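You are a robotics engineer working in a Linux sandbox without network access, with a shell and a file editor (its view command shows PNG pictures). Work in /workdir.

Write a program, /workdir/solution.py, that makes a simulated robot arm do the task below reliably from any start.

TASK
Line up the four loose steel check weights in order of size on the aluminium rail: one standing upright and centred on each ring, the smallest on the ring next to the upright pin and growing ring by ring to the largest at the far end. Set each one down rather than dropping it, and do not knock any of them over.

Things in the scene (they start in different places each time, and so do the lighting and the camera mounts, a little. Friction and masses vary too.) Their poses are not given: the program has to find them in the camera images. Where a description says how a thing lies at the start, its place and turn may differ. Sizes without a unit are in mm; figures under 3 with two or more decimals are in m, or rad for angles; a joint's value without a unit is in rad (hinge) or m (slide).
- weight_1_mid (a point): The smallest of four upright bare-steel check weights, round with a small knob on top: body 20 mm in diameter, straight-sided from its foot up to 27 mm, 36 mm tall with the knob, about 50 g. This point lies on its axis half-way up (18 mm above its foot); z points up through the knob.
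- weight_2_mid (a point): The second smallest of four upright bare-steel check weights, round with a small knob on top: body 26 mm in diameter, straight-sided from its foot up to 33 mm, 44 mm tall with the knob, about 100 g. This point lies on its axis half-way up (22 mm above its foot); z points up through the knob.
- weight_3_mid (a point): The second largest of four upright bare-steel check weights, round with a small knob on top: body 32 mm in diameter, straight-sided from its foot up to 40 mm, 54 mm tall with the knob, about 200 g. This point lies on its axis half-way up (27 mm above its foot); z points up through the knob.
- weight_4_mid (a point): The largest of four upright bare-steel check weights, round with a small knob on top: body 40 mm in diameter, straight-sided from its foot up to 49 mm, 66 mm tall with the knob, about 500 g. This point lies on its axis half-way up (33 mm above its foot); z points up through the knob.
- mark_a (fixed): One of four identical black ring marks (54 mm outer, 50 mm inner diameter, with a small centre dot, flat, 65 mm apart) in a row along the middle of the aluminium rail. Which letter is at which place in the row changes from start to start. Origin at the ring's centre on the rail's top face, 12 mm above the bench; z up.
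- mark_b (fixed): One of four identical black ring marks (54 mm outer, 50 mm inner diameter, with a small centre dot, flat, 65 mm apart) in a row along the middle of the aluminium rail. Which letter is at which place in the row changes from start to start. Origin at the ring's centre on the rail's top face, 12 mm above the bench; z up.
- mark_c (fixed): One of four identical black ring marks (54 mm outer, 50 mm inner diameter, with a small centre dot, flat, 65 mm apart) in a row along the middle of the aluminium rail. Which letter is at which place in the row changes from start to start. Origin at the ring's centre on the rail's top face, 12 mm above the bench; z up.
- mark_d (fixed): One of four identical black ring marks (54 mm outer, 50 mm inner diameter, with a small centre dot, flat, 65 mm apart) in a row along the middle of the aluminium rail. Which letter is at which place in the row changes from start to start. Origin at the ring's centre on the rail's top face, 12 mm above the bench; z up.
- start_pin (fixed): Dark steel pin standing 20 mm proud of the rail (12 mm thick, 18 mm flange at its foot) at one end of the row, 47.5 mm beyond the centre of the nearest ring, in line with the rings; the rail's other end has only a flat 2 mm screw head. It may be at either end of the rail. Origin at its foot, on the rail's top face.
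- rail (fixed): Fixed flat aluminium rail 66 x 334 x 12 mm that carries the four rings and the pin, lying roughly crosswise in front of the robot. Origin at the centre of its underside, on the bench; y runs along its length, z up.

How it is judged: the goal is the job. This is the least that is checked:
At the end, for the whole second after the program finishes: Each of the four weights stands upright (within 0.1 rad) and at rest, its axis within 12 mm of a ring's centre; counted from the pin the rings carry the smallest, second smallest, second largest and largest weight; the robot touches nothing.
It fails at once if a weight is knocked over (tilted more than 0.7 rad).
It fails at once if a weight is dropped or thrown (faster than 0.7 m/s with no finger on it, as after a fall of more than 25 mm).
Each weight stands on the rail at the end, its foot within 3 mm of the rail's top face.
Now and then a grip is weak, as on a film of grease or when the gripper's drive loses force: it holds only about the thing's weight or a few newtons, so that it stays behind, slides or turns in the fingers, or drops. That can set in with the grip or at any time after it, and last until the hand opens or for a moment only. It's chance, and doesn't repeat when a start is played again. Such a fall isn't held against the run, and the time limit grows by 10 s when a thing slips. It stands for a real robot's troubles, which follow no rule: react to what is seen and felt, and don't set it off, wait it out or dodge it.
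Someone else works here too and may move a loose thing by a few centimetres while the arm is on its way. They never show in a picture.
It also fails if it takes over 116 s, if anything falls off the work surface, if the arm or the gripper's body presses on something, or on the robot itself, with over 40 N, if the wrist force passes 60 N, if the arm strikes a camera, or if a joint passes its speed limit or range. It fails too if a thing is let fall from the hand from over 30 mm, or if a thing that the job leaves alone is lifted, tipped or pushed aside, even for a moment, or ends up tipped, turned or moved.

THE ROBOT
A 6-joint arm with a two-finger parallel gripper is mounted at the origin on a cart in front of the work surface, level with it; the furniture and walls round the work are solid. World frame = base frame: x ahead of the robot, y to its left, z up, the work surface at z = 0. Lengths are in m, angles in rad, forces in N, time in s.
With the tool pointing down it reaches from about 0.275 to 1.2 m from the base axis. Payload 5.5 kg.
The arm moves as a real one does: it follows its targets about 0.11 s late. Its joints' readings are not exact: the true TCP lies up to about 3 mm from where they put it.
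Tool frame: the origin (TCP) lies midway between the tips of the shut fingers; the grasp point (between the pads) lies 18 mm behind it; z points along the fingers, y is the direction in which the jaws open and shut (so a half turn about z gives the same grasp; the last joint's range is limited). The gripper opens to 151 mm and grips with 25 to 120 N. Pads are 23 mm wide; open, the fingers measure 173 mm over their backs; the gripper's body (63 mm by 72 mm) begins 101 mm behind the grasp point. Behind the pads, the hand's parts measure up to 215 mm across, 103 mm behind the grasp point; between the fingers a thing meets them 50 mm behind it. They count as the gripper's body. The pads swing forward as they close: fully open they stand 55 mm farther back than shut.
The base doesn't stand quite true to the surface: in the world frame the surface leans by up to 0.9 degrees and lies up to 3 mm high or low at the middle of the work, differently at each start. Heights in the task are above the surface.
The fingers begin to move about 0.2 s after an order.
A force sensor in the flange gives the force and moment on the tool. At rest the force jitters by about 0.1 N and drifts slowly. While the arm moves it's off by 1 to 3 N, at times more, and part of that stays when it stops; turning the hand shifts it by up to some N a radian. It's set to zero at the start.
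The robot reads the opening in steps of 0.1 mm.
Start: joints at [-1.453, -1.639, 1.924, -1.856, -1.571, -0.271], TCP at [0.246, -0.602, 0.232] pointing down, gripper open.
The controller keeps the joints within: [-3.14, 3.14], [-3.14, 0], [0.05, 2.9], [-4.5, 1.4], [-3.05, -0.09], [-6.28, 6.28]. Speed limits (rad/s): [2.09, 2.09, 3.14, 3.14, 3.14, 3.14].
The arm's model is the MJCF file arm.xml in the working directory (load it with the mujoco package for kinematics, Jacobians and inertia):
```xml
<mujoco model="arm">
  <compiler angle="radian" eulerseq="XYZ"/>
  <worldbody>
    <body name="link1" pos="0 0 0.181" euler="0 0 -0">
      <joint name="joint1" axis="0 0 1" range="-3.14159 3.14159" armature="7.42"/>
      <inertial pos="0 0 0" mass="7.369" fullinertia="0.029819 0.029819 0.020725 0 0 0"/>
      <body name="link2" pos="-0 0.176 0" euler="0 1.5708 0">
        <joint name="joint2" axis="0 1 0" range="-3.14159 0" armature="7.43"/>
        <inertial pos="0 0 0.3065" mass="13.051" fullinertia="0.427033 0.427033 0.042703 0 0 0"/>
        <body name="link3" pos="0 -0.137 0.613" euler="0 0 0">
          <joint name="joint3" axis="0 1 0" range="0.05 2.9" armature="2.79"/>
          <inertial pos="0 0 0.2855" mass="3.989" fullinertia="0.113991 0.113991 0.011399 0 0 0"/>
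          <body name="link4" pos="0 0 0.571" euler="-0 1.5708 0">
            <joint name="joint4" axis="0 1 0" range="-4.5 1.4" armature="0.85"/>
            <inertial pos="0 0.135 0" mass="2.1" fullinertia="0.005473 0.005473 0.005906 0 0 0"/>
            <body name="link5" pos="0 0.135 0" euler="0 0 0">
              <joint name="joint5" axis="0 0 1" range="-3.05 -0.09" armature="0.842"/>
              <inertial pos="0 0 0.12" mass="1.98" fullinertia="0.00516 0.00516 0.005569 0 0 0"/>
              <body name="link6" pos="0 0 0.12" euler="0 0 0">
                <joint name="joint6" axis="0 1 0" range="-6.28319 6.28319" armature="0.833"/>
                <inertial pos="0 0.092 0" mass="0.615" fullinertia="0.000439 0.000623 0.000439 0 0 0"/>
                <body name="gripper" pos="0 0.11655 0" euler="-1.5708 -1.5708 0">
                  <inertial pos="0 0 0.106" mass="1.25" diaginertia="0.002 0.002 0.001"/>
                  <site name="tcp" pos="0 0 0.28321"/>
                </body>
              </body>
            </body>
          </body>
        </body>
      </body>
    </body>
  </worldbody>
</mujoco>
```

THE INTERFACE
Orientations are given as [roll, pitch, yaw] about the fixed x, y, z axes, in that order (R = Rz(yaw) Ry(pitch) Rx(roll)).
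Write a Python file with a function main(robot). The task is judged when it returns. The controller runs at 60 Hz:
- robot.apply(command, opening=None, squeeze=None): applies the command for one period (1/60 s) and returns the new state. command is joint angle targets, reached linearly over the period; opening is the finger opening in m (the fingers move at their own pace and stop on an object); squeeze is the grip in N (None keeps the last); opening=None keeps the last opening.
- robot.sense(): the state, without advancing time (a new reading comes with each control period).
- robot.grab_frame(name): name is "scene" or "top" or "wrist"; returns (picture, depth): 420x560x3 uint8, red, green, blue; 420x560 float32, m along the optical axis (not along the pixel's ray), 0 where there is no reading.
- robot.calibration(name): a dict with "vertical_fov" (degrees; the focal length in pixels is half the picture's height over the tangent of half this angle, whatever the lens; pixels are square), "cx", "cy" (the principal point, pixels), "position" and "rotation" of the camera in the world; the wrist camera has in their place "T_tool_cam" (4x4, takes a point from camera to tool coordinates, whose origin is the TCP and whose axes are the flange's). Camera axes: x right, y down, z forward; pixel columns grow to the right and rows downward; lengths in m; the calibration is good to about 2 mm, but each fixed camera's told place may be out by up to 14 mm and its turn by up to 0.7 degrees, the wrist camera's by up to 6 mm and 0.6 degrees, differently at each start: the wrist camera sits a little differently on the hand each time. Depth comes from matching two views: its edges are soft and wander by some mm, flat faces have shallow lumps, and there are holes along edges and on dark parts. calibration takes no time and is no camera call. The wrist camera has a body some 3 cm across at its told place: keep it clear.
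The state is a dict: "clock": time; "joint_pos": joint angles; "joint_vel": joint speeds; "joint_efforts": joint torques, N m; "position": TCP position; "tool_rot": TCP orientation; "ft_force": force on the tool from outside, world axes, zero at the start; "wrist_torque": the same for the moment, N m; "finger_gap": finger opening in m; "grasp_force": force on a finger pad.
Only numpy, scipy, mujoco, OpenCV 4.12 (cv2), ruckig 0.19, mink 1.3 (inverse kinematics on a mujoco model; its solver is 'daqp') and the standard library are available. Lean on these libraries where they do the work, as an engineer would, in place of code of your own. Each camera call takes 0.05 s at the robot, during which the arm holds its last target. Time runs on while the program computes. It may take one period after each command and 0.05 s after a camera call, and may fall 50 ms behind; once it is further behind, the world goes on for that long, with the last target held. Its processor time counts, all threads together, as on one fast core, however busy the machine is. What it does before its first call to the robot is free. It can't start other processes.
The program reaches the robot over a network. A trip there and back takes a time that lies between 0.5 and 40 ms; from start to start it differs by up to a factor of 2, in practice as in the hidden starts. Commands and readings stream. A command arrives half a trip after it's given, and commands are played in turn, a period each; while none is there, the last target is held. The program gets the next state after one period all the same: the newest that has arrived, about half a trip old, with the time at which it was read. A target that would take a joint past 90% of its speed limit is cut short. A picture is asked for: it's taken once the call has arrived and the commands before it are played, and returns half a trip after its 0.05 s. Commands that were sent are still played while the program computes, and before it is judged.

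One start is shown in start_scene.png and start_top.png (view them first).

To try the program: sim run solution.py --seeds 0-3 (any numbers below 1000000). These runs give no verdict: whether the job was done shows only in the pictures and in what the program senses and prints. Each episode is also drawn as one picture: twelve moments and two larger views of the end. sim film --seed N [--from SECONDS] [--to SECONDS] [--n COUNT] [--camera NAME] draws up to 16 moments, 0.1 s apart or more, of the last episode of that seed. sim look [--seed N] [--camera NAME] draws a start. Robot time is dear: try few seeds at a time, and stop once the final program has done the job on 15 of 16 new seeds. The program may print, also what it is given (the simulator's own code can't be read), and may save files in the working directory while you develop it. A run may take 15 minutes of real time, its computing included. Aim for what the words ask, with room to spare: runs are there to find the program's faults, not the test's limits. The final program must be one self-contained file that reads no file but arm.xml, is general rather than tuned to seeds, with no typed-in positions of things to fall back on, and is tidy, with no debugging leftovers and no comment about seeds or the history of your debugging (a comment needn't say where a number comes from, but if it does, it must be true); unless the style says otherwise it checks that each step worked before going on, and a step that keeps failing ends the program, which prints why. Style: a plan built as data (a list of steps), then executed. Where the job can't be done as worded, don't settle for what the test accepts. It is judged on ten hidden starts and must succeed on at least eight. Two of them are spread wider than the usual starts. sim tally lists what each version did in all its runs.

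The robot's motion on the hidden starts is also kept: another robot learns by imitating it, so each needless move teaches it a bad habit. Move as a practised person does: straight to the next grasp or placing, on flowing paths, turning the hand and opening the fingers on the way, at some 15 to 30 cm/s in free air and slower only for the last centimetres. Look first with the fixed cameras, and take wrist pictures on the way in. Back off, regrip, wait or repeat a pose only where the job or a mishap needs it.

View /workdir/start_scene.png

View /workdir/start_top.png

```bash
cd /workdir; ls -la; sim --help; sim run --help; sim look --help; sim film --help; nproc; python -V
```

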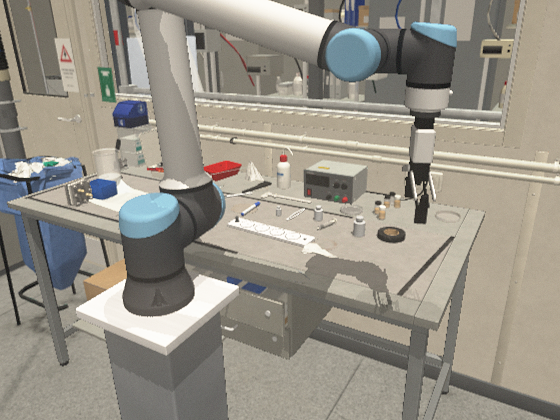

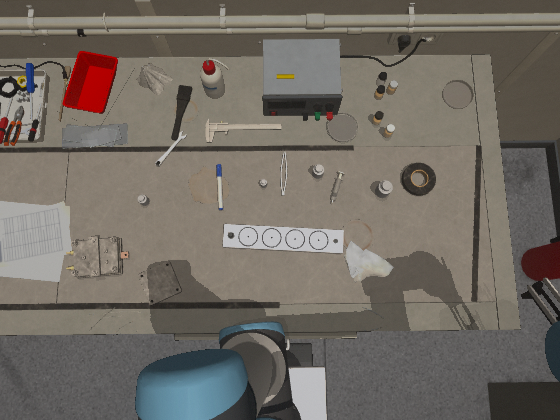

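```text
total 744
drwxr-xr-x  3 agent agent   4096 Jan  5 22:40 .
drwxr-xr-x 23 root  root    4096 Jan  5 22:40 ..
-rw-r--r--  1 agent agent   1917 Jan  1  1970 arm.xml
drwxr-xr-x  2 agent agent   4096 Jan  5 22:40 pics
-rw-r--r--  1 agent agent 405714 Jan  1  1970 start_scene.png
-rw-r--r--  1 agent agent 332168 Jan  1  1970 start_top.png
usage: sim [-h] {run,look,film,tally} ...

positional arguments:
  {run,look,film,tally}

options:
  -h, --help            show this help message and exit
usage: sim run [-h] [--seeds SEEDS] [--film] program

positional arguments:
  program

options:
  -h, --help     show this help message and exit
  --seeds SEEDS
  --film
usage: sim look [-h] [--seed SEED] [--camera CAMERA]

options:
  -h, --help       show this help message and exit
  --seed SEED
  --camera CAMERA
usage: sim film [-h] [--seed SEED] [--from START] [--to STOP] [--n N]
                [--camera CAMERA]

options:
  -h, --help       show this help message and exit
  --seed SEED
  --from START
  --to STOP
  --n N
  --camera CAMERA
4
Python 3.13.15
```

```bash
cd /workdir; ls -la . pics; sim tally; mkdir -p data; cat > cap.py <<'E'
import numpy as np, pickle, os, time
def main(robot):
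    d={'s':robot.sense()}
    for n in ('top','scene','wrist'):
        d[n]=robot.grab_frame(n); d[n+'_c']=robot.calibration(n)
    d['top2']=robot.grab_frame('top')
    k=len([f for f in os.listdir('data') if f.startswith('cap')])
    nm='data/cap_%.4f.pkl'%d['top_c']['position'][0]
    pickle.dump(d,open(nm,'wb'))
    print(nm,d['s'],d['top_c'],d['scene_c'],d['wrist_c'],robot.sense()['clock'])
E
sim run cap.py --seeds 0-5; ls data pics
```

```text
.:
total 744
drwxr-xr-x  3 agent agent   4096 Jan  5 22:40 .
drwxr-xr-x 23 root  root    4096 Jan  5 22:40 ..
-rw-r--r--  1 agent agent   1917 Jan  1  1970 arm.xml
drwxr-xr-x  2 agent agent   4096 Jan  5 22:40 pics
-rw-r--r--  1 agent agent 405714 Jan  1  1970 start_scene.png
-rw-r--r--  1 agent agent 332168 Jan  1  1970 start_top.png

pics:
total 8
drwxr-xr-x 2 agent agent 4096 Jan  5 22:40 .
drwxr-xr-x 3 agent agent 4096 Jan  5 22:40 ..
no runs yet
seed 0: ran (1.63 s)
  peaks (forces smoothed over 0.04 s; joint_speed as a share of its limit): {'wrist_N': 0.03, 'joint_speed': 0.0}
  printed:
    data/cap_0.3124.pkl {'clock': 0.0, 'joint_pos': array([-1.45300149, -1.63870062,  1.92420284, -1.85629953, -1.57079857,
           -0.27100405]), 'joint_vel': array([ 2.26892671e-04, -2.93703317e-04, -5.94465055e-04, -9.68381821e-05,
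           -5.63220500e-04, -7.29321359e-05]), 'joint_efforts': array([-2.60485768e-01, -3.96887132e+01, -4.72749568e+01, -4.59260408e+00,
            2.16252204e-03,  1.94741951e-02]), 'position': array([ 0.24639694, -0.60150424,  0.23200931]), 'tool_rot': array([ 3.14159023e+00, -3.49298250e-07, -1.18199744e+00]), 'ft_force': array([0., 0., 0.]), 'wrist_torque': array([-4.26050118e-05, -5.99466128e-04,  3.62623295e-04]), 'grasp_force': 0.0, 'finger_gap': 0.150792} {'vertical_fov': 46.50319503880517, 'cx': 278.49423775470456, 'cy': 211.44962807226, 'position': array([ 0.31244224, -0.04154402,  1.34852288]), 'rotation': array([-2.94919289,  0.0065364 , -1.57390996])} {'vertical_fov': 49.11362723301011, 'cx': 281.2724422064523, 'cy': 211.06559338743097, 'position': array([-0.77255909, -0.86341477,  0.6710113 ]), 'rotation': array([-1.95311365,  0.04379313, -1.04380667])} {'vertical_fov': 70.94927336850311, 'cx': 282.77509750708396, 'cy': 208.90865660182646, 'T_tool_cam': array([[-2.41748775e-04, -9.45561991e-01, -3.25441950e-01,
             8.69221254e-02],
           [ 9.99999971e-01, -2.27090801e-04, -8.30265971e-05,
            -7.42330148e-03],
           [ 4.60192143e-06, -3.25441960e-01,  9.45562018e-01,
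            -2.24166466e-01],
           [ 0.00000000e+00,  0.00000000e+00,  0.00000000e+00,
             1.00000000e+00]])} 0.3167
seed 1: ran (1.62 s)
  peaks (forces smoothed over 0.04 s; joint_speed as a share of its limit): {'wrist_N': 0.04, 'joint_speed': 0.0}
  printed:
    data/cap_0.3186.pkl {'clock': 0.0, 'joint_pos': array([-1.45299964, -1.63869892,  1.92420029, -1.85630153, -1.570798  ,
           -0.27099899]), 'joint_vel': array([-2.62140167e-04,  6.19888129e-05, -1.19119486e-03,  7.60827393e-04,
            3.40008229e-04,  4.95860738e-04]), 'joint_efforts': array([ 5.45658291e-01, -4.03895988e+01, -4.71271543e+01, -4.56134629e+00,
            9.67540850e-02,  4.52423023e-02]), 'position': array([ 0.24639855, -0.60150605,  0.23201018]), 'tool_rot': array([ 3.14159002e+00, -3.23593308e-06, -1.18200064e+00]), 'ft_force': array([0., 0., 0.]), 'wrist_torque': array([0.00694815, 0.00463184, 0.00261814]), 'grasp_force': 0.0, 'finger_gap': 0.150792} {'vertical_fov': 46.50319503880517, 'cx': 278.49423775470456, 'cy': 211.44962807226, 'position': array([ 0.31856867, -0.03685938,  1.33768606]), 'rotation': array([-2.98510847e+00,  6.62260244e-04, -1.58957208e+00])} {'vertical_fov': 49.11362723301011, 'cx': 281.2724422064523, 'cy': 211.06559338743097, 'position': array([-0.74468086, -0.83650866,  0.68642499]), 'rotation': array([-1.9628752 ,  0.01218061, -1.02887949])} {'vertical_fov': 70.94927336850311, 'cx': 282.77509750708396, 'cy': 208.90865660182646, 'T_tool_cam': array([[-2.41748775e-04, -9.45561991e-01, -3.25441950e-01,
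             8.69217193e-02],
           [ 9.99999971e-01, -2.27090801e-04, -8.30265971e-05,
            -7.41795617e-03],
           [ 4.60192143e-06, -3.25441960e-01,  9.45562018e-01,
            -2.24168295e-01],
           [ 0.00000000e+00,  0.00000000e+00,  0.00000000e+00,
             1.00000000e+00]])} 0.3
seed 2: ran (1.65 s)
  peaks (forces smoothed over 0.04 s; joint_speed as a share of its limit): {'wrist_N': 0.05, 'joint_speed': 0.0}
  printed:
    data/cap_0.2916.pkl {'clock': 0.0, 'joint_pos': array([-1.45299703, -1.63869884,  1.9242015 , -1.85629976, -1.57080011,
           -0.27099749]), 'joint_vel': array([-0.00011864, -0.00032499,  0.00028598,  0.00078681,  0.00014264,
           -0.00051758]), 'joint_efforts': array([-4.45700078e-01, -3.96519006e+01, -4.73028728e+01, -4.59919808e+00,
           -3.38128172e-03, -3.49386518e-02]), 'position': array([ 0.24639911, -0.60150414,  0.23200911]), 'tool_rot': array([ 3.14158881e+00,  2.76567063e-07, -1.18199954e+00]), 'ft_force': array([0., 0., 0.]), 'wrist_torque': array([-0.00010666,  0.00100941,  0.00076119]), 'grasp_force': 0.0, 'finger_gap': 0.150792} {'vertical_fov': 46.50319503880517, 'cx': 278.49423775470456, 'cy': 211.44962807226, 'position': array([ 0.29163903, -0.06358549,  1.37129921]), 'rotation': array([-2.94766108,  0.02091398, -1.60097412])} {'vertical_fov': 49.11362723301011, 'cx': 281.2724422064523, 'cy': 211.06559338743097, 'position': array([-0.78173258, -0.85860278,  0.6629207 ]), 'rotation': array([-1.94867245,  0.01038581, -1.02879208])} {'vertical_fov': 70.94927336850311, 'cx': 282.77509750708396, 'cy': 208.90865660182646, 'T_tool_cam': array([[-2.41748775e-04, -9.45561991e-01, -3.25441950e-01,
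             8.69218431e-02],
           [ 9.99999971e-01, -2.27090801e-04, -8.30265971e-05,
            -7.40534494e-03],
           [ 4.60192143e-06, -3.25441960e-01,  9.45562018e-01,
            -2.24173387e-01],
           [ 0.00000000e+00,  0.00000000e+00,  0.00000000e+00,
             1.00000000e+00]])} 0.3333
seed 3: ran (1.61 s)
  peaks (forces smoothed over 0.04 s; joint_speed as a share of its limit): {'wrist_N': 0.04, 'joint_speed': 0.0}
  printed:
    data/cap_0.2893.pkl {'clock': 0.0, 'joint_pos': array([-1.45299905, -1.63869919,  1.92419947, -1.85629982, -1.57079555,
           -0.2710002 ]), 'joint_vel': array([-2.34080495e-04,  1.47218171e-04,  7.83569849e-04,  2.66270548e-04,
           -1.35899034e-05, -3.30017326e-04]), 'joint_efforts': array([-6.97502371e-01, -4.03436015e+01, -4.71931757e+01, -4.52061123e+00,
           -1.59464731e-02, -6.80514635e-03]), 'position': array([ 0.24639984, -0.60150556,  0.2320107 ]), 'tool_rot': array([ 3.14159254e+00, -3.29761808e-06, -1.18199885e+00]), 'ft_force': array([0., 0., 0.]), 'wrist_torque': array([-0.0054699 ,  0.00085674,  0.00416984]), 'grasp_force': 0.0, 'finger_gap': 0.150792} {'vertical_fov': 46.50319503880517, 'cx': 278.49423775470456, 'cy': 211.44962807226, 'position': array([ 0.28928568, -0.05512057,  1.35977162]), 'rotation': array([-2.95099778,  0.00496275, -1.58276088])} {'vertical_fov': 49.11362723301011, 'cx': 281.2724422064523, 'cy': 211.06559338743097, 'position': array([-0.77773869, -0.84103854,  0.65477585]), 'rotation': array([-1.94055768, -0.03193556, -1.00609922])} {'vertical_fov': 70.94927336850311, 'cx': 282.77509750708396, 'cy': 208.90865660182646, 'T_tool_cam': array([[-2.41748775e-04, -9.45561991e-01, -3.25441950e-01,
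             8.69204396e-02],
           [ 9.99999971e-01, -2.27090801e-04, -8.30265971e-05,
            -7.41774631e-03],
           [ 4.60192143e-06, -3.25441960e-01,  9.45562018e-01,
            -2.24167300e-01],
           [ 0.00000000e+00,  0.00000000e+00,  0.00000000e+00,
             1.00000000e+00]])} 0.3
seed 4: ran (1.66 s)
  peaks (forces smoothed over 0.04 s; joint_speed as a share of its limit): {'wrist_N': 0.03, 'joint_speed': 0.0}
  printed:
    data/cap_0.3175.pkl {'clock': 0.0, 'joint_pos': array([-1.45299911, -1.6386988 ,  1.92420085, -1.85629831, -1.57079768,
           -0.27100023]), 'joint_vel': array([-3.62948396e-04, -9.06409661e-05,  1.11612817e-04, -4.43047201e-04,
           -3.44370945e-04,  3.77568079e-04]), 'joint_efforts': array([ 4.66124276e-01, -4.06568216e+01, -4.71308692e+01, -4.54360282e+00,
           -6.23764220e-03, -2.66034207e-02]), 'position': array([ 0.2463988 , -0.60150433,  0.23200935]), 'tool_rot': array([ 3.14159137e+00,  4.28705026e-07, -1.18199888e+00]), 'ft_force': array([0., 0., 0.]), 'wrist_torque': array([ 0.00097032, -0.00181481,  0.00849245]), 'grasp_force': 0.0, 'finger_gap': 0.150792} {'vertical_fov': 46.50319503880517, 'cx': 278.49423775470456, 'cy': 211.44962807226, 'position': array([ 0.31752214, -0.03739189,  1.33300708]), 'rotation': array([-2.95556765, -0.00477476, -1.60847084])} {'vertical_fov': 49.11362723301011, 'cx': 281.2724422064523, 'cy': 211.06559338743097, 'position': array([-0.75593024, -0.8279006 ,  0.71515756]), 'rotation': array([-1.98728478e+00, -7.58171112e-04, -1.03056924e+00])} {'vertical_fov': 70.94927336850311, 'cx': 282.77509750708396, 'cy': 208.90865660182646, 'T_tool_cam': array([[-2.41748775e-04, -9.45561991e-01, -3.25441950e-01,
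             8.69223522e-02],
           [ 9.99999971e-01, -2.27090801e-04, -8.30265971e-05,
            -7.41999665e-03],
           [ 4.60192143e-06, -3.25441960e-01,  9.45562018e-01,
            -2.24168004e-01],
           [ 0.00000000e+00,  0.00000000e+00,  0.00000000e+00,
             1.00000000e+00]])} 0.3417
seed 5: ran (1.66 s)
  peaks (forces smoothed over 0.04 s; joint_speed as a share of its limit): {'wrist_N': 0.03, 'joint_speed': 0.0}
  printed:
    data/cap_0.2831.pkl {'clock': 0.0, 'joint_pos': array([-1.45299874, -1.63870081,  1.92420048, -1.85630276, -1.57079732,
           -0.27100239]), 'joint_vel': array([ 2.46302667e-04,  7.47030714e-04, -5.00738373e-04, -6.54180606e-04,
           -4.90851669e-07,  4.86032912e-05]), 'joint_efforts': array([-4.41157684e-01, -3.95460651e+01, -4.74057801e+01, -4.56640136e+00,
           -5.14645535e-02,  2.24313344e-02]), 'position': array([ 0.24639939, -0.60150609,  0.23201139]), 'tool_rot': array([ 3.14158989e+00, -6.25295755e-06, -1.18199636e+00]), 'ft_force': array([0., 0., 0.]), 'wrist_torque': array([-0.00817305, -0.00287455, -0.00069728]), 'grasp_force': 0.0, 'finger_gap': 0.150792} {'vertical_fov': 46.50319503880517, 'cx': 278.49423775470456, 'cy': 211.44962807226, 'position': array([ 0.28311567, -0.0597046 ,  1.3594867 ]), 'rotation': array([-2.94071293,  0.01614839, -1.61400775])} {'vertical_fov': 49.11362723301011, 'cx': 281.2724422064523, 'cy': 211.06559338743097, 'position': array([-0.76183208, -0.83366823,  0.6621298 ]), 'rotation': array([-1.93885622,  0.0223945 , -1.03618818])} {'vertical_fov': 70.94927336850311, 'cx': 282.77509750708396, 'cy': 208.90865660182646, 'T_tool_cam': array([[-2.41748775e-04, -9.45561991e-01, -3.25441950e-01,
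             8.69217095e-02],
           [ 9.99999971e-01, -2.27090801e-04, -8.30265971e-05,
            -7.40854629e-03],
           [ 4.60192143e-06, -3.25441960e-01,  9.45562018e-01,
            -2.24172027e-01],
           [ 0.00000000e+00,  0.00000000e+00,  0.00000000e+00,
             1.00000000e+00]])} 0.3417
6 run
data:
cap_0.2831.pkl
cap_0.2893.pkl
cap_0.2916.pkl
cap_0.3124.pkl
cap_0.3175.pkl
cap_0.3186.pkl

pics:
```

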